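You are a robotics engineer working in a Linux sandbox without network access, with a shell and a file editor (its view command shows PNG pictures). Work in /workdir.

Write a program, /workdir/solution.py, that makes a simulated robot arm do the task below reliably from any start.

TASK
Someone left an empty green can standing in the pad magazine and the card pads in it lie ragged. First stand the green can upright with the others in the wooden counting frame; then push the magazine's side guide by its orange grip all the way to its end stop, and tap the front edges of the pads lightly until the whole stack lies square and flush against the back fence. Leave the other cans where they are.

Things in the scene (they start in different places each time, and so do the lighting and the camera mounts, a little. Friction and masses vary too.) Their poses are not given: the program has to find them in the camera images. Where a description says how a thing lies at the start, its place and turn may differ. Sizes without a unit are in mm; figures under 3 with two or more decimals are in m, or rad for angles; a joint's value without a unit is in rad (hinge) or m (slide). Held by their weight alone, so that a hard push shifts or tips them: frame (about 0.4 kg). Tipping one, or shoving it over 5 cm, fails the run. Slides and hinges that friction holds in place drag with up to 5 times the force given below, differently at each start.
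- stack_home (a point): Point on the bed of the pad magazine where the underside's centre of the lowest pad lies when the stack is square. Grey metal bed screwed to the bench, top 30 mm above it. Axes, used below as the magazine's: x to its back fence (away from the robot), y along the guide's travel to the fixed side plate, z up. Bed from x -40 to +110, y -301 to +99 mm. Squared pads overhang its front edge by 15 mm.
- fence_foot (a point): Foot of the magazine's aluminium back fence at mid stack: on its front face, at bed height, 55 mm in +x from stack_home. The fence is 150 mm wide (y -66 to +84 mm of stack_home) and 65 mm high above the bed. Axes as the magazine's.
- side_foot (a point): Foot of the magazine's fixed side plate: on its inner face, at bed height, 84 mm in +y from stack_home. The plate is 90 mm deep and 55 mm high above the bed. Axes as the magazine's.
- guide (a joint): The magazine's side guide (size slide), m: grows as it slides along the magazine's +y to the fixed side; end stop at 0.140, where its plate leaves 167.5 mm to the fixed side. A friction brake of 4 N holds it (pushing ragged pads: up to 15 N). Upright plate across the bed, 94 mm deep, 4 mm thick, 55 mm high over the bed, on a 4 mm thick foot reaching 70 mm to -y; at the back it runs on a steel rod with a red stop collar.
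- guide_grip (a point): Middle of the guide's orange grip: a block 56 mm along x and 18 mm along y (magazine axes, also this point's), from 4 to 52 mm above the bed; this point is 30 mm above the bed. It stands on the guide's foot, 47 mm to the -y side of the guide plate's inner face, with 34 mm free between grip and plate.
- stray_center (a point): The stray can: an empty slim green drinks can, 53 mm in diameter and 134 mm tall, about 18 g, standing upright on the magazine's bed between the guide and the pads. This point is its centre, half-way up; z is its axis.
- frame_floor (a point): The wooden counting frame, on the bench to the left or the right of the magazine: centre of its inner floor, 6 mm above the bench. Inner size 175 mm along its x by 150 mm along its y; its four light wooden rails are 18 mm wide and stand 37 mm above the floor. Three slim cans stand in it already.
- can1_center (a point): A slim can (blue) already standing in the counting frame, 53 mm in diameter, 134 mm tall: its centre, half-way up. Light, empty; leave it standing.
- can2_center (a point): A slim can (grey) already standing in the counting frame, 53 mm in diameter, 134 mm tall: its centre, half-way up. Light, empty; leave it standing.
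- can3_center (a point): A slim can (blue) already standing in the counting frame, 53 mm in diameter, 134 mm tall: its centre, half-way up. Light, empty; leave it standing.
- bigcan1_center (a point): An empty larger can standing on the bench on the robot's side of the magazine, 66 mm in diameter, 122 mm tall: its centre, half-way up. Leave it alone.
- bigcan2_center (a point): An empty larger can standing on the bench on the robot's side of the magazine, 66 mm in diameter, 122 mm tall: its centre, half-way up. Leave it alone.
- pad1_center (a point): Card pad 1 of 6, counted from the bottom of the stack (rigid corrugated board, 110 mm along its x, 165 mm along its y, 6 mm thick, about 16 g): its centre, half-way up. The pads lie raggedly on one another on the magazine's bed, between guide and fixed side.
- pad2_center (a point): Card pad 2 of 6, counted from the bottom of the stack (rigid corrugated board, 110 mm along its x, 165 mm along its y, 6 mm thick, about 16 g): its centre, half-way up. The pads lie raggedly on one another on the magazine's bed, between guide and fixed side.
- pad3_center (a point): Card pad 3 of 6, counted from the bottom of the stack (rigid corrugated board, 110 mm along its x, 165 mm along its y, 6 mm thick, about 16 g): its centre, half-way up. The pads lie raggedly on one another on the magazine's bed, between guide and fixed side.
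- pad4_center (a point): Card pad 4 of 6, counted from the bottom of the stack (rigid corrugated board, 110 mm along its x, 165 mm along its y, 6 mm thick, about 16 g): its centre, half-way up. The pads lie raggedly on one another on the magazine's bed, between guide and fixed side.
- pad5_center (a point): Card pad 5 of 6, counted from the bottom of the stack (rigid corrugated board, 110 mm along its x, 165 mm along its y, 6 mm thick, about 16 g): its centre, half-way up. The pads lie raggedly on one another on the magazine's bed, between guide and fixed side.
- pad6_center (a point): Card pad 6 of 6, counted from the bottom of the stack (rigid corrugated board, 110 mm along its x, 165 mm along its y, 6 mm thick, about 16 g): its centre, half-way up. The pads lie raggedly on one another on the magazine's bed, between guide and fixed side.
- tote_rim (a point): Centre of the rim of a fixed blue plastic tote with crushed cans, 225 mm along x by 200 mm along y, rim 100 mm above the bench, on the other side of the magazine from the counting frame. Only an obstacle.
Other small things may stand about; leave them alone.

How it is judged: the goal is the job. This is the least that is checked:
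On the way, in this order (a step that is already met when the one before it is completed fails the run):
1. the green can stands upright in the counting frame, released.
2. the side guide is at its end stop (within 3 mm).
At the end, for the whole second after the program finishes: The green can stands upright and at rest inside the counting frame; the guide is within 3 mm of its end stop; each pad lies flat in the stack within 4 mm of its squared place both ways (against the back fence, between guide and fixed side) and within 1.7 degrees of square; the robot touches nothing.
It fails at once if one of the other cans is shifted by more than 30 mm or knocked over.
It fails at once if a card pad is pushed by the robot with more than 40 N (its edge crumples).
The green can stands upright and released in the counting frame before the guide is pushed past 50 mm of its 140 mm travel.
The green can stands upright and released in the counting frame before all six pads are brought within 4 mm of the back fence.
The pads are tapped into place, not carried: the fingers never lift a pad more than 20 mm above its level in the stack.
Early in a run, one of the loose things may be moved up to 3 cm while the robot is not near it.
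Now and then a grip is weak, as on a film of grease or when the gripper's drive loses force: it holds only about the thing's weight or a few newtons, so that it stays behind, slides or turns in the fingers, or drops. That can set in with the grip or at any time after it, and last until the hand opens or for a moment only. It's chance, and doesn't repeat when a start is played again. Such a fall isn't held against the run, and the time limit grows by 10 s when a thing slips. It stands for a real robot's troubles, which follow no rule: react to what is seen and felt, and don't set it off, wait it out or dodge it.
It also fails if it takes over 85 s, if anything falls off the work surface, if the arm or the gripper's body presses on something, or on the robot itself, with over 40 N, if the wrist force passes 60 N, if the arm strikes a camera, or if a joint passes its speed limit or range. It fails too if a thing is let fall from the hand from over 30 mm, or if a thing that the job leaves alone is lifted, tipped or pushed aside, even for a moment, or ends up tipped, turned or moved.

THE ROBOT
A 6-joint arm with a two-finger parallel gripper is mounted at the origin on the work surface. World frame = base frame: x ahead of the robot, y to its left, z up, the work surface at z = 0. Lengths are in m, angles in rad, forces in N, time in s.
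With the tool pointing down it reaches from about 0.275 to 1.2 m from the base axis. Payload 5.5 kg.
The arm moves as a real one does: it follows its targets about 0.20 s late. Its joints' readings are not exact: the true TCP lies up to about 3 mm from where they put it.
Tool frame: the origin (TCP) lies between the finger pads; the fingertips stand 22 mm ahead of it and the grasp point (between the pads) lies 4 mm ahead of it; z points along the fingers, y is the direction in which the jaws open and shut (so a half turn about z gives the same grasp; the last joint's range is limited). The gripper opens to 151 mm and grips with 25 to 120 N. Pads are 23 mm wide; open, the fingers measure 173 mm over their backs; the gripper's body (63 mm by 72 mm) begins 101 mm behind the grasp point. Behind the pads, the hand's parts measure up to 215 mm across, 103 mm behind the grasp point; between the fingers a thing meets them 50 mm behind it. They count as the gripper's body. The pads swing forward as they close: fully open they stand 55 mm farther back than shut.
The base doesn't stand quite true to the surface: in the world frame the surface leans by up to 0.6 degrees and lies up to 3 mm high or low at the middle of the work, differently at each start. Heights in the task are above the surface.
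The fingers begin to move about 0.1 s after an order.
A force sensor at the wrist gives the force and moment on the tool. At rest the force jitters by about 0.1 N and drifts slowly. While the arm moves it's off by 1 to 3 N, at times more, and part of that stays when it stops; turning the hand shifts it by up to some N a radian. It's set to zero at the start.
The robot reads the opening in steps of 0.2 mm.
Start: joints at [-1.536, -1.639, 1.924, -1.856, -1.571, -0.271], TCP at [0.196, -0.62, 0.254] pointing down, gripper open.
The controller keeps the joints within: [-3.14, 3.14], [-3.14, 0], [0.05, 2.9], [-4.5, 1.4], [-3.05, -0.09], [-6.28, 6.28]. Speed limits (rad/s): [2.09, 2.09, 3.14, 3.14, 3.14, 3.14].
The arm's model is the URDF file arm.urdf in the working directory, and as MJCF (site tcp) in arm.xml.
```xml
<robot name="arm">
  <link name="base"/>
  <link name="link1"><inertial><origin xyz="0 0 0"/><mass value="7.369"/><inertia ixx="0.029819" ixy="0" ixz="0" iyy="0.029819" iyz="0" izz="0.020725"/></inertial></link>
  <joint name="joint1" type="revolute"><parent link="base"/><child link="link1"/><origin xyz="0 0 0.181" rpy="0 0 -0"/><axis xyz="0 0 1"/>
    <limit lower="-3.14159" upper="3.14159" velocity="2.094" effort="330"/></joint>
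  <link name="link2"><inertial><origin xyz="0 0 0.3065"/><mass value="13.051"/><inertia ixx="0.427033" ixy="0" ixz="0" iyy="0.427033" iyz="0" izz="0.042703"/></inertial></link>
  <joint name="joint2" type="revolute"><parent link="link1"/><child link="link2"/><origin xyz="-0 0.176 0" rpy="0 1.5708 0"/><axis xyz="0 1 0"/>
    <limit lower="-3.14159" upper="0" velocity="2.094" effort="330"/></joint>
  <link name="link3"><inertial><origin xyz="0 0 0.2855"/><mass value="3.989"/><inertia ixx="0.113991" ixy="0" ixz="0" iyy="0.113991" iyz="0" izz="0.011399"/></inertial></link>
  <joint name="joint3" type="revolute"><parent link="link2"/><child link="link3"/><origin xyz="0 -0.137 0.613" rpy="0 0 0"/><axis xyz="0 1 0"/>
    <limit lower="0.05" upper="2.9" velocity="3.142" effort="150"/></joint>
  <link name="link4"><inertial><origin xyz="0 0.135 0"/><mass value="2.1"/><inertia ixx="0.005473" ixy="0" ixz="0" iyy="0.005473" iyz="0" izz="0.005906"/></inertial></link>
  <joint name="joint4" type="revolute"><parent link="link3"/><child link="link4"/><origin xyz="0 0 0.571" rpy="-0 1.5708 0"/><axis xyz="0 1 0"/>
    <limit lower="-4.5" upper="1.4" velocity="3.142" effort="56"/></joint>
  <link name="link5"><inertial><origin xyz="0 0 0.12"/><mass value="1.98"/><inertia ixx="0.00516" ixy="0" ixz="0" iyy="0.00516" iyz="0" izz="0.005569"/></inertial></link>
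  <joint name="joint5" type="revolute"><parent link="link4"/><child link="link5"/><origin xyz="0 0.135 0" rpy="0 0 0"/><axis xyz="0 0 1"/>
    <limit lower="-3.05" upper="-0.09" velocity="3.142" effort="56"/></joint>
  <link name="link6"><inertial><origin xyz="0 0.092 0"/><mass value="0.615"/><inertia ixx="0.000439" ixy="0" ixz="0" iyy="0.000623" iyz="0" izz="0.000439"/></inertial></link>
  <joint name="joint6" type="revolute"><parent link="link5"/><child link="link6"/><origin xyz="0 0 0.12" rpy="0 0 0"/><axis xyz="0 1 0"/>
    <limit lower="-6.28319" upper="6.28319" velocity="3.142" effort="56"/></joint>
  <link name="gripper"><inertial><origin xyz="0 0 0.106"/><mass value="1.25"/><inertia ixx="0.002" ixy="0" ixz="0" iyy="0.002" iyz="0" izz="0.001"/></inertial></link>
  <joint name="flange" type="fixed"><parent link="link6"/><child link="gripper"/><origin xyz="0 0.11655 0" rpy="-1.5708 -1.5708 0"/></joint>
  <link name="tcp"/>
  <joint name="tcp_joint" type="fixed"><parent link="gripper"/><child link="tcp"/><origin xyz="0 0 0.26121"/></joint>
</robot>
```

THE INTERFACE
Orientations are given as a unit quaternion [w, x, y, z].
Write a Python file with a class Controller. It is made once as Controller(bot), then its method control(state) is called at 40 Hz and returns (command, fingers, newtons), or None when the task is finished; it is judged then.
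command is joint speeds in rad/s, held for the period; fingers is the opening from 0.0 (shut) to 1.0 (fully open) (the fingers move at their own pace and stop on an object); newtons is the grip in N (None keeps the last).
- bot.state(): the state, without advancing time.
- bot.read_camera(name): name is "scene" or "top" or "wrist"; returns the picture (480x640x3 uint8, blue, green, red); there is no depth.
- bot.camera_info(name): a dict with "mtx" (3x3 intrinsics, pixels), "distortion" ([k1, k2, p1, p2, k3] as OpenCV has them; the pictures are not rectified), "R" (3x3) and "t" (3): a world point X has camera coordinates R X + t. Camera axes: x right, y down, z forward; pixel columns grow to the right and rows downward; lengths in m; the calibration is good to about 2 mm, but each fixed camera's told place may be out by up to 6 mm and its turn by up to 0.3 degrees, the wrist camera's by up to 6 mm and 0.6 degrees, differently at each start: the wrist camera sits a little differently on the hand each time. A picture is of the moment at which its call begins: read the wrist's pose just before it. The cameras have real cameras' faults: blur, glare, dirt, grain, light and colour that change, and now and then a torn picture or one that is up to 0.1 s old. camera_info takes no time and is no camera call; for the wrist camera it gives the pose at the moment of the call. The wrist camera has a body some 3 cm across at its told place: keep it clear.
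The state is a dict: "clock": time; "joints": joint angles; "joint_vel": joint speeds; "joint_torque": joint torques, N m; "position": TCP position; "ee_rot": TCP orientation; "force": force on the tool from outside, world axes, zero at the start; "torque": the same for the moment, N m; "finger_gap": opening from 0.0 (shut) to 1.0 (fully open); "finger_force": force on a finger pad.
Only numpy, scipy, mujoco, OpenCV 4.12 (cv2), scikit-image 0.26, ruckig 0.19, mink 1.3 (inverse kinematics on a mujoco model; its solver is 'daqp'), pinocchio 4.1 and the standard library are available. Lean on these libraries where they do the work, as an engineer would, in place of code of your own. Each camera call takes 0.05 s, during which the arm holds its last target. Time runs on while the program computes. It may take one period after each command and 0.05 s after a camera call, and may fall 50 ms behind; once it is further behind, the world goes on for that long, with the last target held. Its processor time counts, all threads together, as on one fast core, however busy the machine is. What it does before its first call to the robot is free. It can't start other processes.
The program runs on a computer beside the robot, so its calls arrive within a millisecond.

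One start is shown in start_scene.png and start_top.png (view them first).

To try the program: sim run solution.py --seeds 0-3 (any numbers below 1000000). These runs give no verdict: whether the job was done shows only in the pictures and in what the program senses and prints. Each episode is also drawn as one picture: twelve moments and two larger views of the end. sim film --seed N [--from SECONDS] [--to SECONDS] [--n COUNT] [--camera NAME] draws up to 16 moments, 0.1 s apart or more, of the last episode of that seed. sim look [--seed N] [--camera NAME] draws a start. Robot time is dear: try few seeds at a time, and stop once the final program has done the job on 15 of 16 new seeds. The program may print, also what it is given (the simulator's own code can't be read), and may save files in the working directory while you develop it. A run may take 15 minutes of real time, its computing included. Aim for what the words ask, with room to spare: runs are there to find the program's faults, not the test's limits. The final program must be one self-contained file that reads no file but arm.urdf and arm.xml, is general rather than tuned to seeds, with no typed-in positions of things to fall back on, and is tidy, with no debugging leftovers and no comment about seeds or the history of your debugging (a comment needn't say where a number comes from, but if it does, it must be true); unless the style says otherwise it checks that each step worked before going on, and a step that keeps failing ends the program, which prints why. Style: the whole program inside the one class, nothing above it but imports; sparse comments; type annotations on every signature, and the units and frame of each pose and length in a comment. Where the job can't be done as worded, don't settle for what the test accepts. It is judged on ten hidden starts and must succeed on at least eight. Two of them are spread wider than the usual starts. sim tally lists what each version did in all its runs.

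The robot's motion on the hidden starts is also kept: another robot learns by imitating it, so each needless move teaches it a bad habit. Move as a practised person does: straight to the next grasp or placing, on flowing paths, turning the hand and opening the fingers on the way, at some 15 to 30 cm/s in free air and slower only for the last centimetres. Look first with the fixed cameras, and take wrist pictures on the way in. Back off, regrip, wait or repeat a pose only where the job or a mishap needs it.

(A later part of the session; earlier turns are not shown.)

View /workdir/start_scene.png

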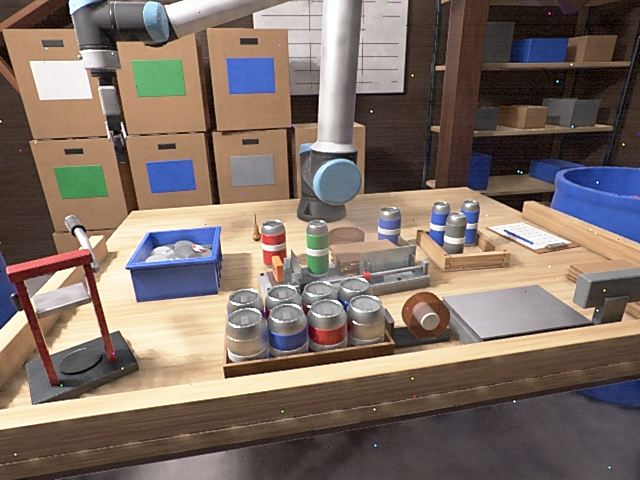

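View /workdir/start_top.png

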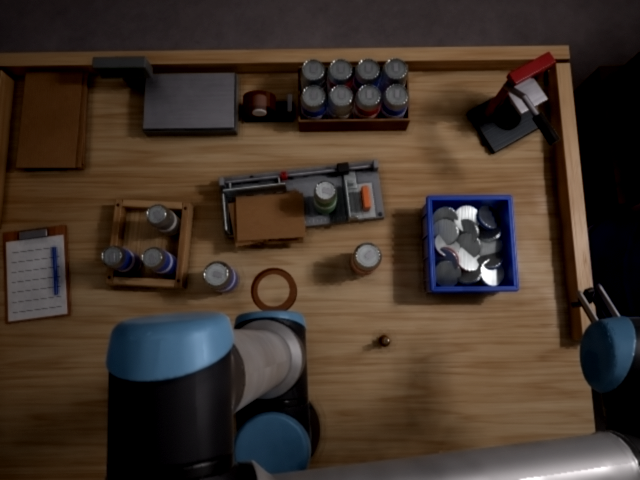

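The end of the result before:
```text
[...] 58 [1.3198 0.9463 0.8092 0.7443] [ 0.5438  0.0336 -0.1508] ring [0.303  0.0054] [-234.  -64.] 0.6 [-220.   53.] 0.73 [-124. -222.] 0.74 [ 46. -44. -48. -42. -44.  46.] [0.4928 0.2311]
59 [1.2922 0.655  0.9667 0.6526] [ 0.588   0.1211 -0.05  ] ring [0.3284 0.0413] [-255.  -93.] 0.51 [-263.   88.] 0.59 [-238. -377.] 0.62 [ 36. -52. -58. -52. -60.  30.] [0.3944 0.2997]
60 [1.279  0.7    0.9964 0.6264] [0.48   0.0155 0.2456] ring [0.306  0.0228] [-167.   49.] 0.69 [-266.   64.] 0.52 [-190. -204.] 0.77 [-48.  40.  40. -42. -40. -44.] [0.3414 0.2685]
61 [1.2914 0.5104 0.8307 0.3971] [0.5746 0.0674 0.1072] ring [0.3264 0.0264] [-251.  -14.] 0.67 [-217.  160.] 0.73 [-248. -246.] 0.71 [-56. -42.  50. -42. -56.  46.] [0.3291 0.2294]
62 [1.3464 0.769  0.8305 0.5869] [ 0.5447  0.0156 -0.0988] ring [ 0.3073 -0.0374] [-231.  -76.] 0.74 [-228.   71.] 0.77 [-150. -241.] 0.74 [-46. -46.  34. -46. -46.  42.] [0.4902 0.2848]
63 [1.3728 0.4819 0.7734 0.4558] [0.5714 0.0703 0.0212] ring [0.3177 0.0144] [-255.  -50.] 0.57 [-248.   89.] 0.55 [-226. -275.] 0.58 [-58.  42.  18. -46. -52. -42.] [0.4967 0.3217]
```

```bash
cd /workdir; cat > t.py <<'E'
from off import *
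import v
def dr(c,vw,m,p,im):
    uv=c.project(c.seen_from(vw,c.transform(p)),m.mean(1))
    for u in uv: cv2.circle(im,(int(u[0]*2+1),int(u[1]*2+1)),1,(0,0,255),-1)
o=[]
for i in (37,52,50,23,61,56):
    c=load(i); r=[]
    for n,sl in (('top',np.s_[220:680,100:1100]),('scene',np.s_[260:720,140:1140])):
        vw=c.picture(n); im=cv2.resize((255*(vw.image/max(1,np.percentile(vw.image,97))).clip(0,1)**.8).astype('u1'),None,fx=2,fy=2,interpolation=cv2.INTER_CUBIC)
        dr(c,vw,c.frame_outline,c.frame,im); r.append(im[sl][30:430])
    o.append(np.hstack(r))
cv2.imwrite('m.png',np.vstack(o))
E
python t.py
```

View /workdir/m.png

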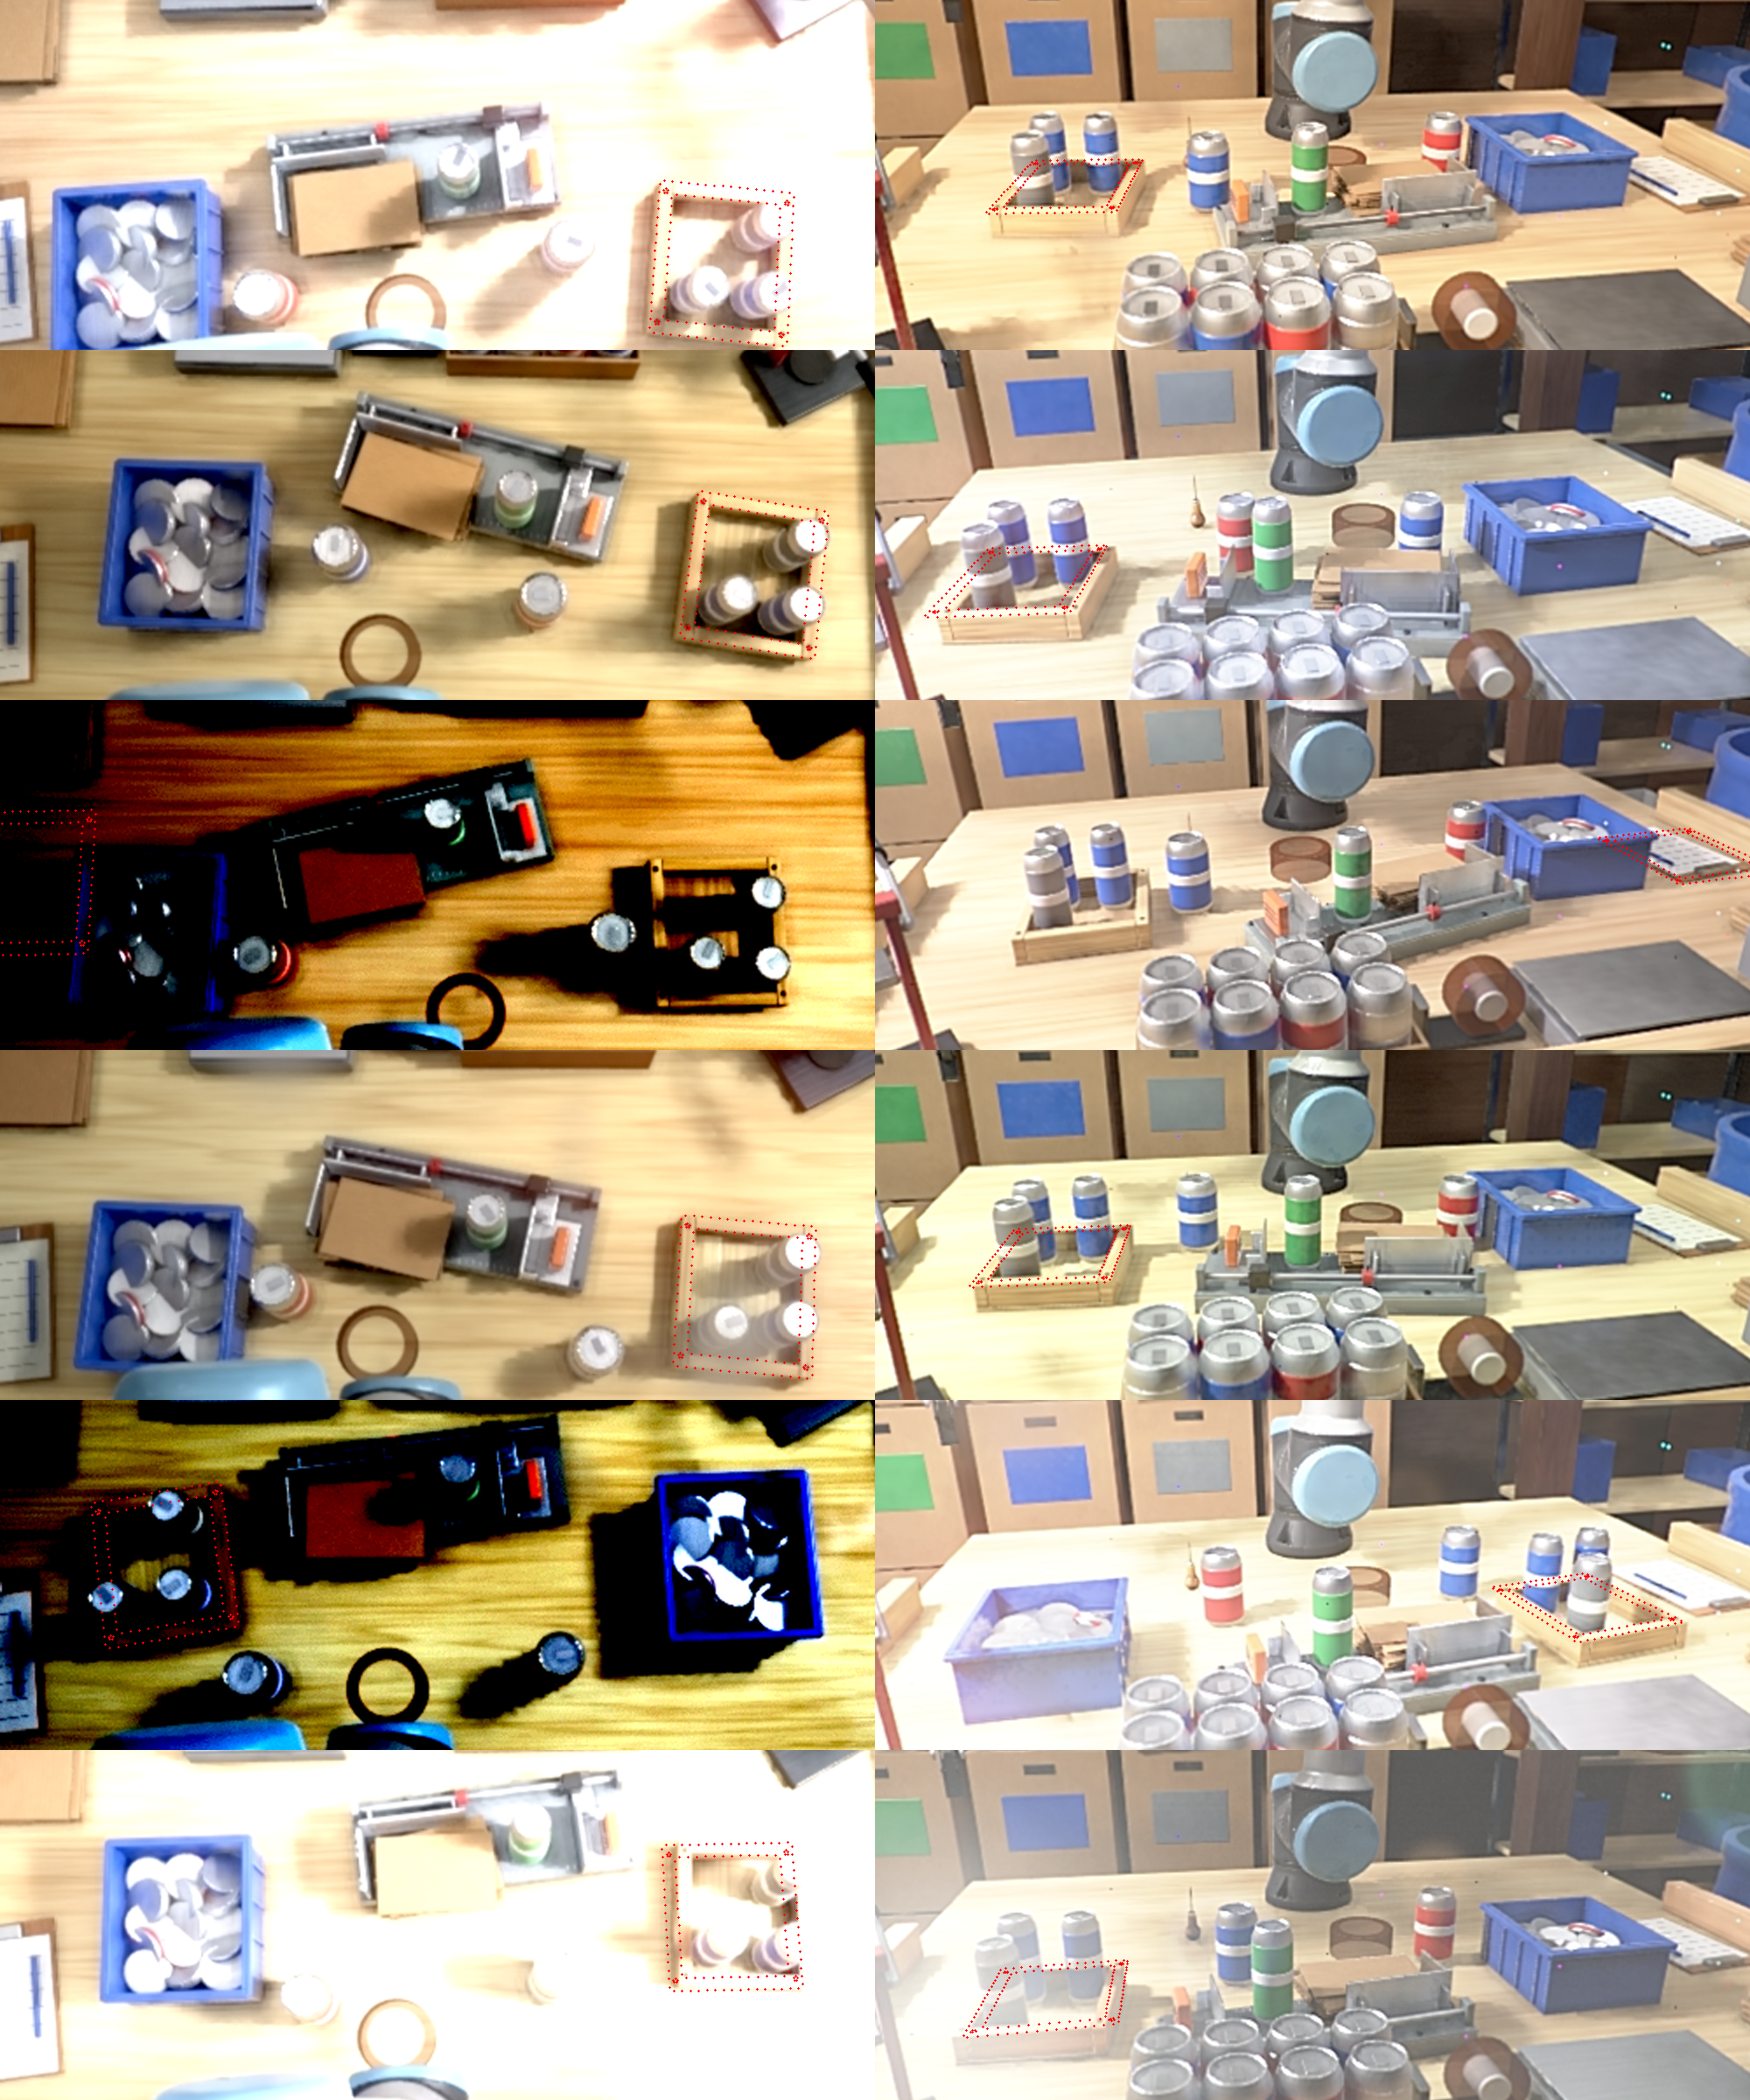

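```bash
cd /workdir; cat > ed.py <<'E'
import re
s=open('solution.py').read()
def rep(a,b):
    global s
    assert s.count(a)==1,(s.count(a),a)
    s=s.replace(a,b)
def method(name,new):
    global s
    m=re.search(r'(?ms)^    def %s\(.*?(?=^    def |^    @|^    # ---|\Z)'%name,s); assert m,name
    s=s[:m.start()]+(new.strip('\n')+'\n\n' if new else '')+s[m.end():]
def save(): open('solution.py','w').write(s.rstrip('\n')+'\n')
E
cat > e1.py <<'E'
import ed
from ed import rep,method,save
rep("from collections.abc import Generator, Sequence","from collections import deque\nfrom collections.abc import Callable, Generator, Sequence")
rep("self.evidence = np.zeros((2, len(self.spots)))","self.evidence = np.zeros(len(self.spots))  # for a can standing at each spot\n        self.obstacles: list[tuple[np.ndarray, float]] = []  # centre and radius, magazine frame")
rep("        self.strokes: list","        self.trail: deque[dict] = deque([self.state], maxlen=5)\n        self.strokes: list")
rep("        self.state = state\n        try:","        self.state = state\n        self.trail.append(state)\n        try:")
rep("""    STACK_FRONT, STACK_TOP = -0.055, 0.036
""","""    STACK_FRONT, STACK_TOP, STACK_HALF = -0.055, 0.036, 0.0825

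    # Things that may stand in front of the stack, m.
    BIG_CAN_RADIUS, BIG_CAN_HALF, ROLL_RADIUS = 0.033, 0.061, 0.050
""")
method('survey','''
    def survey(self) -> Step:
        """Finds everything with the fixed cameras and calibrates the wrist camera on the fingers."""
        for _ in range(2 * self.TRIES):
            wrist = self.picture("wrist", hide_hand=False)
            mount, fingers = self.fit([self.seen_from(wrist, self.tool(wrist.state))], self.fingers_outline,
                                      np.zeros(5), (0.009, 0.009, 0.006, 0.012), (0.0015, 0.0015, 0.003, 0.012))
            views = top, _ = self.picture("top"), self.picture("scene")
            self.can, can = self.find_can_on_bed(views)
            middle = np.array([0.0, -0.16, self.CAN_HALF])  # between guide and pads, magazine frame
            pose, magazine = self.fit([top], self.magazine_outline - middle, self.can,
                                      (0.06, 0.06, 0, 0.56), (0.007, 0.007, 0, 0.04))
            self.magazine = self.offset(pose, -middle)
            sides = [self.find_frame(views, pose[:2] + shift) for shift in ((-0.07, -0.35), (-0.07, 0.45))]
            self.frame, frame = max(sides, key=lambda found: found[1])
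            self.note('survey', mount, fingers, self.can, can, self.magazine, magazine, self.frame, frame, min(f[1] for f in sides))
            if fingers > 0.7 and min(can, magazine) > 0.35 and frame > 0.55:
                self.mount = self.transform(mount)
                self.slide = self.find_guide(top, self.magazine, -0.005, 0.05)
                self.first_views = views
                for view in views:
                    self.watch_frame(view, reach=0.012, weight=0.5, chance=0.25)
                self.note('others', self.slide, self.framed_cans()[:, :2])
                return
            yield
        raise RuntimeError("the cameras don't show the can, the magazine, the frame and the fingers")
''')
method('pick_can','''
    def pick_can(self) -> Step:
        """Grasps the standing can from above; False if it isn't seen or the hand is blocked."""

        def above(height: float) -> np.ndarray:
            return np.r_[self.can[:3] + height * self.UP, self.magazine[3], 0]

        self.move(above(0.175), self.FAST)
        yield from self.until(1.0)
        self.gap = self.CAN_OPENING
        yield from self.until(0.4)
        cans, magazines = [], []
        for count in range(3 * self.TRIES):
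            view = yield from self.glance()
            can, score = self.fit([view], self.can_outline, self.can, (0.048, 0.048, 0.008), (0.003, 0.003, 0.008))
            if score > 0.55:
                cans.append((can, view))
                self.can = self.agreed(cans)
                self.move(above(self.CAN_HALF + 0.035 if count else 0.175), self.NEAR)
            yield
            magazine, bed = self.fit_magazine(view, self.magazine_outline)
            if bed > 0.55:
                magazines.append((magazine, view))
                self.slide = self.find_guide(view, magazine, -0.005, 0.05)
            self.note('can', can, score, magazine, bed, self.slide)
            if len(cans) > 2:
                break
            yield from self.wait(0.12)
        else:
            return False
        if len(magazines) > 1:
            self.magazine = self.agreed(magazines)
        if np.linalg.norm(self.can - self.can_home) < 0.045:
            self.can_home = self.can
        self.note('agreed', self.can, self.magazine)
        self.hang = self.CAN_HALF - self.GRASP_DEPTH + self.tip(2 * self.CAN_RADIUS)  # TCP over can centre
        yield from self.until(0.3)
        if (yield from self.press([(above(self.hang), self.SLOW)], -self.UP, self.load(-self.UP) + 6, 0.05)):
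            return False
        yield from self.grasp()
        return True
''')
method('place_can','''
    def place_can(self) -> Step:
        """Carries the can to the free spot and sets it down; True if it is seen standing there."""
        floor = self.magazine[2] - self.BED + self.FLOOR
        self.frame[2] = floor
        # The camera's side of the hand turns to lead the way, so that it sees into the frame.
        heading = np.sign(self.frame[1] - self.can[1])
        spot = self.free_spot(heading)
        frames = []

        def over_spot(foot_height: float) -> np.ndarray:
            return np.r_[spot[:2], foot_height + self.CAN_HALF + self.hang, spot[3], 0]

        def look(foot_height: float) -> Controller.Step:
            nonlocal spot
            view = yield from self.glance()
            frame, score = self.watch_frame(view, reach=0.048, weight=1.0, chance=0.45)
            yield
            self.watch_held_can(view)
            if score > 0.4:
                frames.append((frame, view))
                self.frame = self.agreed(frames[-3:])
                spot = self.free_spot(heading)
            self.note('frame', frame, score, self.framed_cans()[:, :2], spot)
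            self.move(over_spot(foot_height), self.NEAR)

        self.move(np.r_[self.goal[:2], over_spot(self.CLEAR)[2], self.goal[3:]], self.FAST)
        yield from self.until(0.4)
        self.move(over_spot(self.CLEAR), self.FAST)
        arrival = self.now() + self.time_left()
        for seconds_before in (1.0, 0.7, 0.4):
            yield from self.wait(arrival - seconds_before - self.now())
            yield from look(self.CLEAR)

        for _ in range(self.TRIES):
            yield from self.until(0.2)
            if frames:
                self.move(over_spot(0.07), self.NEAR)
                yield from self.wait(0.3)
                yield from look(0.07)
                yield from self.until(0.35)
                yield from self.set_down(over_spot(floor))
                if self.goal[2] > over_spot(floor + 0.012)[2]:
                    self.watch_held_can((yield from self.glance()))
                self.note('down', self.state["position"][2] - over_spot(floor)[2])
                if self.goal[2] < over_spot(floor + 0.012)[2]:
                    break
                self.move(over_spot(self.CLEAR), self.NEAR)
                yield from self.until(0.2)
            yield from look(self.CLEAR)
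        else:
            raise RuntimeError("no free spot is found in the counting frame")

        yield from self.release()
        self.move(np.r_[self.goal[:2], self.CLEAR + self.SHUT_TIP + 0.01, self.goal[3:]], self.FAST)
        yield from self.until(0.35)
        for _ in range(self.TRIES):
            view = yield from self.glance()
            can, score = self.fit([view], self.can_outline, np.r_[spot[:3], 0, 0],
                                  (0.012, 0.012, 0.008), (0.003, 0.003, 0.008))
            self.note('stands', can, score)
            if score > 0.55 and self.stands_in_frame(can):
                return True
        return False

    def set_down(self, pose: np.ndarray) -> Step:
        """Lowers the held can towards a hand pose until it lands, which a weak grip barely passes on."""
        down = np.array([0, 0, -1.0, 0, 0])
        if not (yield from self.press([(pose - 0.006 * down, self.NEAR)], -self.UP, self.load(-self.UP) + 5, 0.12)):
            self.move(pose + 0.01 * down, 1.3 * self.CREEP)
            if not (yield from self.guard(-self.UP, self.load(-self.UP) + 5, self.time_left() - 0.35)):
                yield from self.guard(-self.UP, self.load(-self.UP) + 1.5, -self.LAG)
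''')
method('push_guide','''
    def push_guide(self) -> Step:
        """Pushes the grip with the shut fingers until the end stop is felt; True if it is seen there."""

        def behind_grip(slide: float, tip_height: float = 0.032) -> np.ndarray:
            y = self.GRIP_FACE + slide - self.FINGER_THICKNESS
            return self.offset(self.magazine, (self.GRIP_X, y, tip_height + self.SHUT_TIP))

        start = self.slide - 0.01
        self.move(behind_grip(start, max(0.1, self.goal[2] - self.magazine[2] - self.SHUT_TIP)), self.FAST)
        if self.first_views:
            views = (yield from self.glance("top")), (yield from self.glance("scene"))
            self.gap = 0.0
            yield from self.find_obstacles(views)
            yield from self.find_obstacles(self.first_views)
            self.first_views = ()
        yield from self.until(0.35)
        if (yield from self.press([(behind_grip(start), self.NEAR)], -self.UP, self.load(-self.UP) + 8, 0.1)):
            raise RuntimeError("something is in the way behind the guide's grip")

        along = self.transform(self.magazine)[:3, 1]
        most, drags = 35.0, []
        self.move(behind_grip(max(start, self.TRAVEL - 0.022)), self.SLOW)
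        while self.time_left() > 0.25 and self.load(along) < most:
            drags.append(self.load(along))
            yield
        limit = min(np.median(drags) + 15, most) if len(drags) > 20 else most
        stopped = yield from self.press([(behind_grip(self.TRAVEL - 0.007), 0.035),
                                         (behind_grip(self.TRAVEL + 0.008), self.CREEP)], along, limit)
        pushed = self.to_local(self.magazine, self.state["position"])[1] + self.FINGER_THICKNESS - self.GRIP_FACE
        self.note('stop', stopped, limit, pushed)
        self.move(behind_grip(pushed - 0.008), self.SLOW)
        yield from self.until(0.2)
        self.move(behind_grip(pushed - 0.008, 0.1), self.FAST)
        yield from self.until(0.35)
        for _ in range(self.TRIES):
            view = yield from self.glance()
            magazine, score = self.fit_magazine(view, self.magazine_outline)
            self.slide = self.find_guide(view, magazine, -0.005, self.TRAVEL + 0.005)
            self.note('guide', magazine, score, self.slide)
            if stopped and self.slide > self.TRAVEL - 0.003:
                return True
        self.slide = min(self.slide, pushed)
        return False
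''')
method('tap_pads','''
    def tap_pads(self) -> Step:
        """Taps the stack's front with the sides of both fingers; True if it is felt and seen flush."""
        middle, spread = self.tap_stance()
        low, high = -0.002, 0.1  # of the fingertips over the bed

        def before_stack(front: float, height: float) -> np.ndarray:
            return self.offset(self.magazine, (front - self.FINGER_WIDTH / 2, middle, height + self.tip(spread)))

        self.move(before_stack(self.STACK_FRONT - 0.03, high), self.FAST)
        self.gap = spread
        yield from self.until(0.25)
        front = yield from self.find_stack_front(self.STACK_TOP / 6)
        start = min(front, self.STACK_FRONT) - 0.006
        self.move(before_stack(start, high), self.NEAR)
        if (yield from self.press([(before_stack(start, low), self.NEAR)], -self.UP, self.load(-self.UP) + 6, 0.1)):
            raise RuntimeError("something is in the way in front of the pads")

        inward = self.transform(self.magazine)[:3, 0]
        felt = yield from self.press([(before_stack(self.STACK_FRONT - 0.005, low), 0.05),
                                      (before_stack(self.STACK_FRONT + 0.007, low), self.CREEP)],
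                                     inward, self.load(inward) + 6)
        reached = self.to_local(self.magazine, self.state["position"])[0] + self.FINGER_WIDTH / 2
        self.note('fence', felt, start, reached)
        self.move(before_stack(reached - 0.008, low), self.SLOW)
        yield from self.until(0.2)
        self.move(before_stack(reached - 0.008, high), self.NEAR)
        yield from self.until(0.0)
        front = yield from self.find_stack_front(self.STACK_TOP)
        return felt and reached > self.STACK_FRONT - 0.005 and front > self.STACK_FRONT - 0.003

    def tap_stance(self) -> tuple[float, float]:
        """The hand's y in the magazine's frame and its opening, m: near the middle, clear of obstacles."""
        middle, spread = (self.lattice((0.05, 0.05), (0.005, 0.005))[:, :2] + (0, 0.05)).T
        room = np.full(len(middle), 0.012)
        for (x, y, _), radius in self.obstacles:
            ahead = self.STACK_FRONT - 0.04 - self.FINGER_WIDTH / 2 - x
            if radius == self.ROLL_RADIUS:  # low: only the fingers can meet it
                aside = np.abs(np.abs(y - middle) - (spread + self.FINGER_THICKNESS) / 2) - self.FINGER_THICKNESS / 2
                ahead -= self.FINGER_WIDTH / 2
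            else:  # tall: the linkage can meet it
                aside = np.abs(y - middle) - spread / 2 - 0.035
                ahead -= 0.024
            room = np.minimum(room, np.hypot(max(ahead, 0), np.maximum(aside, 0)) - radius)
        on_stack = np.abs(middle) + spread / 2 + self.FINGER_THICKNESS < self.STACK_HALF - 0.005
        best = np.argmax(room - 0.08 * np.abs(middle) - 0.04 * np.abs(spread - 0.06) + on_stack)
        self.note('stance', self.obstacles, middle[best], spread[best], room[best])
        return middle[best], spread[best]
''')
method('watch_frame','''
    def watch_frame(self, view: SimpleNamespace, reach: float, weight: float, chance: float) -> tuple[np.ndarray, float]:
        """Fits the frame in one view. Spots that match a can better than chance gain evidence."""
        frame, score = self.fit([view], self.frame_outline, self.frame, (reach, reach, 0, 2.5 * reach),
                                (0.004, 0.004, 0, 0.04))
        if score > 0.9 * chance:
            local = self.seen_from(view, self.transform(frame))
            axes = self.spots[:, None, :3] + np.outer(np.linspace(-0.04, self.CAN_HALF, 5), self.UP)
            seen = cv2.remap(view.clear, self.project(local, axes), None, cv2.INTER_NEAREST).mean(axis=1)
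            self.evidence += weight * seen * (self.match([local], self.can_outline, self.spots, 1) - chance * seen)
        return frame, score
''')
method('framed_cans','''
    def framed_cans(self) -> np.ndarray:
        """Poses of the three cans that explain the evidence best, in the frame's frame."""
        peaks, left = [], self.evidence.copy()
        for _ in range(14):
            peaks.append(left.argmax())
            left[np.linalg.norm(self.spots - self.spots[peaks[-1]], axis=1) < 0.018] = -np.inf
        apart = np.linalg.norm(self.spots[peaks, None] - self.spots[peaks], axis=2) > 1.9 * self.CAN_RADIUS
        triples = np.array(list(itertools.combinations(range(len(peaks)), 3)))
        possible = apart[triples, np.roll(triples, 1, axis=1)].all(axis=1)
        best = np.argmax(np.where(possible, self.evidence[peaks][triples].sum(axis=1), -np.inf))
        self.dbg = self.evidence[peaks][:5]
        return self.spots[peaks][triples[best]]
''')
method('free_spot','''
    def free_spot(self, heading: float) -> np.ndarray:
        """Pose for the can that best clears rails and cans; its yaw gives the fingers room."""
        cans = self.framed_cans()
        to_cans = np.linalg.norm(self.spots[:, None] - cans, axis=2) - 2 * self.CAN_RADIUS - 0.016
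        to_rails = self.ROOM - np.abs(self.spots[:, :2])
        spot = self.spots[np.exp(-np.c_[to_cans, to_rails] / 0.005).sum(axis=1).argmin()]
        poses = spot + np.outer(heading * np.linspace(0, np.pi / 2, 31), (0, 0, 0, 1, 0))
        hand = np.array([self.FINGER_WIDTH / 2 + 0.003, self.CAN_RADIUS + 0.022])  # half sizes, tool frame
        beyond = np.abs([self.to_local(pose, cans[:, :3])[:, :2] for pose in poses]) - hand
        gaps = np.linalg.norm(np.maximum(beyond, 0), axis=2).min(axis=1) - self.CAN_RADIUS
        yaw = poses[np.argmin(np.exp(-gaps / 0.005) + (poses[:, 3] - heading) ** 2), 3]
        self.note('   room', self.dbg, spot[:2], gaps.max())
        return self.offset(self.frame, spot[:3]) + [0, 0, 0, yaw, 0]
''')
method('press','''
    def guard(self, way: np.ndarray, limit: float, seconds_left: float) -> Step:
        """Lets the strokes run; if the load passes the limit, stops the hand there and returns True."""
        while self.time_left() > seconds_left:
            if self.load(way) > limit:
                self.halt()
                self.goal[:3] = self.state["position"] - 0.0005 * way
                return True
            yield
        return False

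    def press(self, legs: list, way: np.ndarray, limit: float, seconds_left: float = -LAG) -> Step:
        """Runs (hand pose, speed) legs under guard; True if the load stopped them."""
        for count, (goal, speed) in enumerate(legs, start=1):
            self.move(goal, speed)
            if (yield from self.guard(way, limit, seconds_left if count == len(legs) else 0.12)):
                return True
        return False
''')
rep("        # Bed, fence, side plate","""        self.big_can_outline = segments(
            [arc(27, 61, 180, 21)] + [arc(33, z, 65, 9) for z in (-53, -10, 6, 41)]
            + [[(3, s * 33, -41), (3, s * 33, 40)] for s in (-1, 1)], 9)
        # The top of a roll of tape; origin on the bench.
        self.roll_outline = segments([arc(50, 45, 180, 30), arc(38, 45, 180, 30)], 20)
        # Bed, fence, side plate""")
rep("if outline is self.can_outline:","if outline is self.can_outline or outline is self.big_can_outline:")
rep('''    def glance(self) -> Step:
        """Wrist picture on the move.''','''    def glance(self, name: str = "wrist") -> Step:
        """A picture on the move.''')
rep('view = self.picture("wrist")\n        yield','view = self.picture(name)\n        yield')
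rep("image=image, state=state, clear","image=image, state=state, trail=list(self.trail), clear")
rep('''            step: Sequence) -> tuple[np.ndarray, float]:''','''            step: Sequence, bonus: Callable | None = None) -> tuple[np.ndarray, float]:''')
rep("best = poses[np.argsort(-self.match(views, outline, poses, 2))[:6]]","best = poses[np.argsort(-self.match(views, outline, poses, 2) - (bonus(poses) if bonus else 0))[:6]]")
rep("    # ------------------------------------------------------------------ finding things\n",'''    def agreed(self, sightings: list) -> np.ndarray:
        """Of a thing's (pose, wrist view) sightings, the one that the others bear out best.

        A picture may be a little old, so each sighting stands for one place per recent hand pose.
        """
        misses = np.zeros(len(sightings))
        places = np.array([pose[:3] for pose, _ in sightings])
        for pose, view in sightings:
            in_hand = np.linalg.solve(self.tool(view.state), np.r_[pose[:3], 1])
            options = np.array([self.tool(state) @ in_hand for state in view.trail])[:, :3]
            misses += np.linalg.norm(places[:, None] - options, axis=2).min(axis=1)
        return sightings[np.argmin(misses - 1e-4 * np.arange(len(misses)))][0].copy()

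    # ------------------------------------------------------------------ finding things
''')
rep("    def find_green(",'''    def find_frame(self, views: Sequence, near: np.ndarray) -> tuple[np.ndarray, float]:
        """The frame near a world (x, y), and the match of its rails plus that of three cans in it."""
        reach, cell = np.array([0.22, 0.225]), 0.005
        poses = np.r_[near, self.FLOOR + self.CAN_HALF, 0, 0] + self.lattice(reach, (cell, cell))
        cans = self.match(views, self.can_outline, poses, 2).reshape(round(2 * reach[1] / cell) + 1, -1)
        cans = cv2.dilate(cans.astype(np.float32), np.ones((7, 7)))
        quarters = np.array([(x, y, 0, 1) for x in (-0.044, 0.044) for y in (-0.04, 0.04)])

        def filled(frames: np.ndarray) -> np.ndarray:
            cells = ((quarters @ self.transform(frames).transpose(0, 2, 1))[..., :2] - near + reach) / cell
            return np.sort(cv2.remap(cans, cells.astype(np.float32), None, cv2.INTER_NEAREST))[:, 1:].mean(axis=1)

        frame, rails = self.fit(views, self.frame_outline, np.r_[near, self.FLOOR, 0, 0],
                                (0.14, 0.15, 0, 0.35), (0.009, 0.009, 0, 0.07), filled)
        return frame, rails + filled(frame[None])[0]

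    def find_obstacles(self, views: Sequence) -> Step:
        """Notes a roll of tape or a big can near the stack's front, from the top and scene views."""
        magazine, _ = self.fit(views[:1], self.magazine_outline, self.magazine, (0.02, 0.02, 0, 0.02), (0.004, 0.004, 0, 0.02))
        for outline, radius, height, cameras in ((self.roll_outline, self.ROLL_RADIUS, 0, views[:1]),
                                                 (self.big_can_outline, self.BIG_CAN_RADIUS, self.BIG_CAN_HALF, views)):
            yield
            local = [self.seen_from(view, self.transform(magazine)) for view in cameras]
            guess = np.array([-0.105 - radius, 0, height - self.BED, 0, 0])
            pose, score = self.fit(local, outline, guess, (0.04, 0.14), (0.004, 0.004))
            self.note('obstacle', radius, pose, score)
            if score > 0.4:
                self.obstacles.append((pose[:3], radius))
        yield

    def find_green(''')
method('fit_magazine','''
    def fit_magazine(self, view: SimpleNamespace, outline: np.ndarray) -> tuple[np.ndarray, float]:
        return self.fit([view], outline, self.magazine, (0.021, 0.021, 0.012, 0.02), (0.0035, 0.0035, 0.006, 0.02))
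''')
rep("self.fit_magazine(view, outline, 0.012)","self.fit_magazine(view, outline)")
save()
E
python e1.py
cat > t.py <<'E'
from off import *
import time
for i in range(64):
    t=time.time()
    try: c=load(i)
    except Exception as e: print(i,repr(e)); continue
    t=time.time()-t
    for _ in c.find_obstacles(c.first_views): pass
    n=c.N[0]; c.tap_stance()
    print(i,round(t,2),np.array(n[8:10]),(c.framed_cans()[:,:2]*1e3).ravel(),c.dbg[2:4],[((a[2][:2]*1e3).round(),round(float(a[3]),2)) for a in c.N if a[0]=='obstacle'],np.array(c.N[-1][2:])*1e3)
E
python t.py | sed 's/array//g'
```

```text
0 0.67 [1.33  0.557] [-48.  38.  26. -44. -48. -46.] [0.241 0.134] [(([-122.,  144.]), 0.22), (([-156.,   65.]), 0.28)] [ 0. 60. 12.]
1 0.73 [1.133 0.562] [ 36. -42. -50.  46. -46. -46.] [0.38  0.173] [(([-147.,   94.]), 0.48), (([-152.,   93.]), 0.62)] [ 0. 35. 12.]
2 0.45 [1.334 0.524] [-48.  40.  36. -46. -44. -46.] [0.377 0.115] [(([-137.,  138.]), 0.25), (([-172.,  -53.]), 0.2)] [ 0. 60. 12.]
3 0.44 [1.134 0.552] [-54.  38.  48. -46. -48. -42.] [0.334 0.111] [(([-195.,  146.]), 0.31), (([-184.,  146.]), 0.37)] [ 0. 60. 12.]
4 0.44 [1.099 0.603] [-48.  38.  24. -44. -54. -46.] [0.237 0.13 ] [(([-126.,  110.]), 0.35), (([-162.,   93.]), 0.28)] [ 0. 60. 12.]
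5 0.62 [0.973 0.772] [ 24. -44. -64.  50. -64. -42.] [0.055 0.035] [(([-176.,  -88.]), 0.59), (([-184.,   70.]), 0.38)] [ 0. 60. 12.]
6 0.45 [1.179 0.629] [-56. -42.  20. -46. -60.  44.] [0.284 0.115] [(([-115.,   -1.]), 0.25), (([-159.,  108.]), 0.27)] [ 0. 60. 12.]
7 0.49 [1.271 0.584] [-54.  42.  20. -44. -50. -44.] [0.27  0.164] [(([-176., -146.]), 0.57), (([-166.,   88.]), 0.46)] [ 0. 50. 12.]
8 0.49 [1.066 0.651] [ 46. -44. -40. -44. -50.  42.] [ 0.126 -0.032] [(([-168.,  122.]), 0.44), (([-173.,  127.]), 0.64)] [ 0. 60. 12.]
9 0.47 [1.182 0.557] [ 32. -46. -42. -46. -54.  40.] [0.317 0.057] [(([-201.,  115.]), 0.15), (([-104., -142.]), 0.3)] [ 0. 60. 12.]
10 0.45 [1.302 0.511] [-60.  48.  36. -44. -54. -46.] [0.274 0.183] [(([-183.,  131.]), 0.24), (([-134.,   87.]), 0.3)] [ 0. 60. 12.]
11 0.51 [1.198 0.632] [-52.  44. -52. -44.  30. -48.] [0.306 0.053] [(([-175., -133.]), 0.97), (([-182., -140.]), 0.35)] [ 0. 60. 12.]
12 0.54 [1.218 0.546] [-46.  40.  38. -44. -56. -44.] [0.338 0.204] [(([-169.,  -84.]), 0.67), (([-178.,   45.]), 0.52)] [ 0. 60. 12.]
13 0.47 [1.276 0.607] [-44.  46.  44. -42. -46. -46.] [0.328 0.122] [(([-121.,   96.]), 0.32), (([-149.,   14.]), 0.28)] [ 0. 60. 12.]
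14 0.75 [1.292 0.56 ] [-56. -44.  42. -44. -44.  42.] [0.269 0.096] [(([-180.,  -98.]), 0.22), (([-180.,  -96.]), 0.42)] [ 0. 60. 12.]
15 0.62 [1.319 0.762] [ 18. -44. -42. -46. -48.  46.] [0.322 0.133] [(([-137.,   69.]), 0.29), (([-156.,    1.]), 0.32)] [ 0. 60. 12.]
16 0.5 [1.058 0.523] [-64.  38.  26. -52. -64. -50.] [0.062 0.044] [(([-130., -141.]), 0.26), (([-122., -117.]), 0.25)] [ 0. 60. 12.]
17 0.59 [1.366 0.705] [ 24. -48. -56. -44. -48.  42.] [0.24  0.058] [(([-201.,  133.]), 0.48), (([-138.,  104.]), 0.24)] [ 0. 60. 12.]
18 0.52 [1.254 0.758] [ 24. -46. -58.  46. -56. -44.] [0.25  0.102] [(([-160., -109.]), 0.8), (([-164.,   81.]), 0.87)] [ 0. 30. 12.]
19 0.74 [1.2   0.701] [ 36. -48. -58.  44. -50. -46.] [0.278 0.159] [(([-128.,   82.]), 0.31), (([-159.,   -5.]), 0.2)] [ 0. 60. 12.]
20 0.64 [1.207 0.685] [-50. -52.  36. -52. -58.  32.] [0.212 0.103] [(([-136.,  134.]), 0.23), (([-134.,  101.]), 0.29)] [ 0. 60. 12.]
21 0.55 [1.01  0.667] [-42. -44.  48. -48. -50.  42.] [0.21  0.067] [(([-197.,  116.]), 0.27), (([-146.,   10.]), 0.24)] [ 0. 60. 12.]
22 0.53 [1.228 0.689] [-40. -42.  40. -44. -48.  46.] [0.29 0.13] [(([-201.,  -11.]), 0.45), (([ -92., -141.]), 0.3)] [ 0. 60. 12.]
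23 0.43 [1.171 0.532] [-38.  44. -24. -42.  62. -42.] [0.226 0.129] [(([-169.,  -33.]), 0.91), (([-127.,  105.]), 0.6)] [15.  0. 12.]
24 0.45 [1.25  0.568] [-58.  38.  50. -42. -56. -44.] [0.409 0.179] [(([-199.,  130.]), 0.51), (([-136., -141.]), 0.3)] [ 0. 60. 12.]
25 0.44 [1.206 0.535] [-60.  46.  30. -46. -44. -44.] [0.246 0.044] [(([-136., -126.]), 0.17), (([-147.,  -39.]), 0.19)] [ 0. 60. 12.]
26 0.43 [1.148 0.701] [-58. -52.  42. -52. -46.  44.] [0.215 0.168] [(([-165.,  -14.]), 0.7), (([-166.,  -20.]), 0.39)] [-10.     90.     11.937]
27 0.48 [1.077 0.549] [-58.  38.  48. -42. -52. -44.] [0.325 0.189] [(([-159.,  146.]), 0.21), (([-142.,  -58.]), 0.22)] [ 0. 60. 12.]
28 0.43 [1.291 0.631] [-46.  44.  46. -44. -48. -46.] [0.337 0.167] [(([-156.,   65.]), 0.35), (([-150.,   29.]), 0.26)] [ 0. 60. 12.]
29 0.45 [1.265 0.646] [-60.  42.  40. -42. -54. -42.] [0.299 0.125] [(([-195.,  131.]), 0.55), (([-184.,  125.]), 0.36)] [ 0. 60. 12.]
30 0.52 [0.999 0.702] [-64. -42. -60.  46.  38. -40.] [0.233 0.037] [(([-176.,  -15.]), 0.88), (([-178.,  -21.]), 0.39)] [-5.    60.    11.925]
31 0.48 [1.104 0.449] [-40.  28. -54. -46.  52. -44.] [0.189 0.141] [(([-201.,    2.]), 0.61), (([-182.,  137.]), 0.44)] [ 0. 60. 12.]
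32 0.46 [1.223 0.587] [ 40. -46. -44. -48. -54.  48.] [0.257 0.093] [(([-162.,  -35.]), 0.78), (([-135.,   96.]), 0.53)] [15.     0.     9.258]
33 0.49 [1.502 0.545] [-56.  40.  42. -44. -54. -42.] [0.357 0.153] [(([-201.,  104.]), 0.52), (([-138.,   69.]), 0.3)] [ 0. 60. 12.]
34 0.51 [1.237 0.717] [ 24. -48. -40. -44. -44.  42.] [0.246 0.07 ] [(([-163., -144.]), 0.71), (([-127.,   68.]), 0.51)] [-15.   5.  12.]
35 0.63 [1.337 0.709] [-58. -50.  36. -52. -56.  32.] [0.215 0.095] [(([-192.,    8.]), 0.48), (([-105.,  146.]), 0.67)] [ 0. 60. 12.]
36 0.75 [1.251 0.555] [-52.  42.  24. -44. -54. -44.] [0.291 0.058] [(([-199.,  139.]), 0.3), (([-184., -122.]), 0.31)] [ 0. 60. 12.]
37 0.8 [1.2   0.606] [-46.  38.  46. -40. -46. -46.] [0.241 0.103] [(([-158.,  -66.]), 0.84), (([-115.,  118.]), 0.61)] [ 0. 15. 12.]
38 0.8 [1.237 0.575] [ 18. -52. -56. -52. -64.  28.] [0.226 0.205] [(([-198.,  143.]), 0.29), (([-142.,  111.]), 0.24)] [ 0. 60. 12.]
39 0.64 [1.139 0.701] [ 20. -48. -56.  46. -50. -46.] [0.3   0.086] [(([-143.,   99.]), 0.57), (([-145.,  101.]), 0.64)] [ 0. 45. 12.]
40 0.49 [1.056 0.755] [ 22. -46. -54. -44. -58.  42.] [0.187 0.053] [(([-161.,  101.]), 0.22), (([-153.,   61.]), 0.33)] [ 0. 60. 12.]
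41 0.48 [1.211 0.64 ] [ 50. -46. -44. -46. -54.  42.] [0.332 0.194] [(([-198.,  -38.]), 0.44), (([-166.,  117.]), 0.48)] [ 0. 60. 12.]
42 0.5 [1.286 0.447] [-60.  38.  32. -46. -44. -48.] [0.299 0.091] [(([-188.,  -54.]), 0.84), (([-149.,  128.]), 0.51)] [ 0. 60. 12.]
43 0.51 [1.17  0.555] [-56.  42.  36. -42. -48. -48.] [0.277 0.112] [(([-201.,   73.]), 0.28), (([-134.,  -34.]), 0.26)] [ 0. 60. 12.]
44 0.5 [1.229 0.582] [-46.  40.  50. -44. -44. -44.] [0.264 0.134] [(([-199.,  -18.]), 0.8), (([ -92., -138.]), 0.31)] [ 0. 60. 12.]
45 0.6 [0.829 0.564] [-56. -52. -54.  38.  48. -52.] [0.168 0.073] [(([-181.,    9.]), 0.71), (([-121.,  146.]), 0.55)] [ 0. 60. 12.]
46 0.61 [1.204 0.565] [-50.  40.  36. -44. -50. -48.] [0.069 0.034] [(([-198.,   39.]), 0.64), (([-180., -139.]), 0.29)] [ 0. 60. 12.]
47 0.46 [1.007 0.472] [-44.  42.  18. -42. -60. -44.] [0.174 0.155] [(([-156.,   76.]), 0.31), (([-140.,   76.]), 0.24)] [ 0. 60. 12.]
48 0.43 [1.061 0.622] [-52.  48. -56. -46.  14. -52.] [0.225 0.17 ] [(([-149., -142.]), 0.89), (([-116.,  146.]), 0.62)] [ 0. 60. 12.]
49 0.7 [1.329 0.448] [ 36. -42. -44.  40. -52. -44.] [0.317 0.114] [(([-168., -145.]), 0.37), (([-164., -116.]), 0.27)] [ 0. 60. 12.]
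50 0.75 [0.85  0.575] [-46.  40.  32. -44. -64. -46.] [0.148 0.082] [(([-141.,   59.]), 0.32), (([-106.,  143.]), 0.44)] [ 0. 60. 12.]
51 0.73 [1.182 0.663] [-60.  40. -40. -48.  50. -48.] [0.222 0.072] [(([-196., -141.]), 0.9), (([-100.,   48.]), 0.19)] [ 0. 60. 12.]
52 0.46 [1.28  0.533] [-50.  42.  40. -42. -50. -44.] [0.4   0.195] [(([-127.,   57.]), 0.52), (([-124.,   58.]), 0.58)] [-25.   5.  12.]
53 0.51 [1.273 0.716] [-54. -52.  32. -52. -50.  44.] [0.252 0.169] [(([-175.,  -15.]), 0.92), (([-126.,  130.]), 0.52)] [-10.     60.     11.999]
54 0.51 [1.196 0.597] [-56.  46.  24. -48. -46. -44.] [0.274 0.1  ] [(([-178.,  122.]), 0.37), (([-180.,  110.]), 0.41)] [ 0. 60. 12.]
55 0.52 [1.298 0.693] [-46. -44. -48.  40.  48. -44.] [0.329 0.044] [(([-183.,   67.]), 0.52), (([-184.,   51.]), 0.7)] [ 0. 60. 12.]
56 0.53 [0.922 0.604] [-60.  42.  32. -48. -64. -48.] [0.206 0.091] [(([-110.,   31.]), 0.19), (([-159.,  -33.]), 0.32)] [ 0. 60. 12.]
57 0.46 [1.178 0.629] [ 40. -48. -46. -48. -48.  44.] [0.249 0.055] [(([-178.,  -39.]), 0.91), (([-169.,  101.]), 0.68)] [ 0.   25.   11.93]
58 0.46 [1.376 0.658] [ 46. -44. -48. -42. -44.  46.] [0.341 0.027] [(([-201.,   58.]), 0.46), (([-172., -145.]), 0.24)] [ 0. 60. 12.]
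59 0.56 [1.232 0.689] [ 36. -52. -58. -52. -60.  30.] [0.223 0.11 ] [(([-121.,   97.]), 0.26), (([-108., -134.]), 0.24)] [ 0. 60. 12.]
60 0.45 [1.214 0.623] [-48.  40.  40. -42. -40. -44.] [0.16  0.072] [(([-167.,   49.]), 0.67), (([-172.,   26.]), 0.28)] [ 0.  0. 12.]
61 0.48 [0.865 0.643] [-56. -42.  40. -52. -60.  44.] [0.051 0.049] [(([-189.,   67.]), 0.31), (([-134.,  112.]), 0.2)] [ 0. 60. 12.]
62 0.52 [1.21  0.571] [-46. -46.  34. -46. -46.  42.] [0.335 0.093] [(([-150.,  115.]), 0.28), (([-145.,  -64.]), 0.2)] [ 0. 60. 12.]
63 0.5 [1.022 0.503] [-58.  42.  18. -46. -52. -42.] [0.346 0.136] [(([-178.,   96.]), 0.35), (([-134.,   46.]), 0.31)] [ 0. 60. 12.]
```

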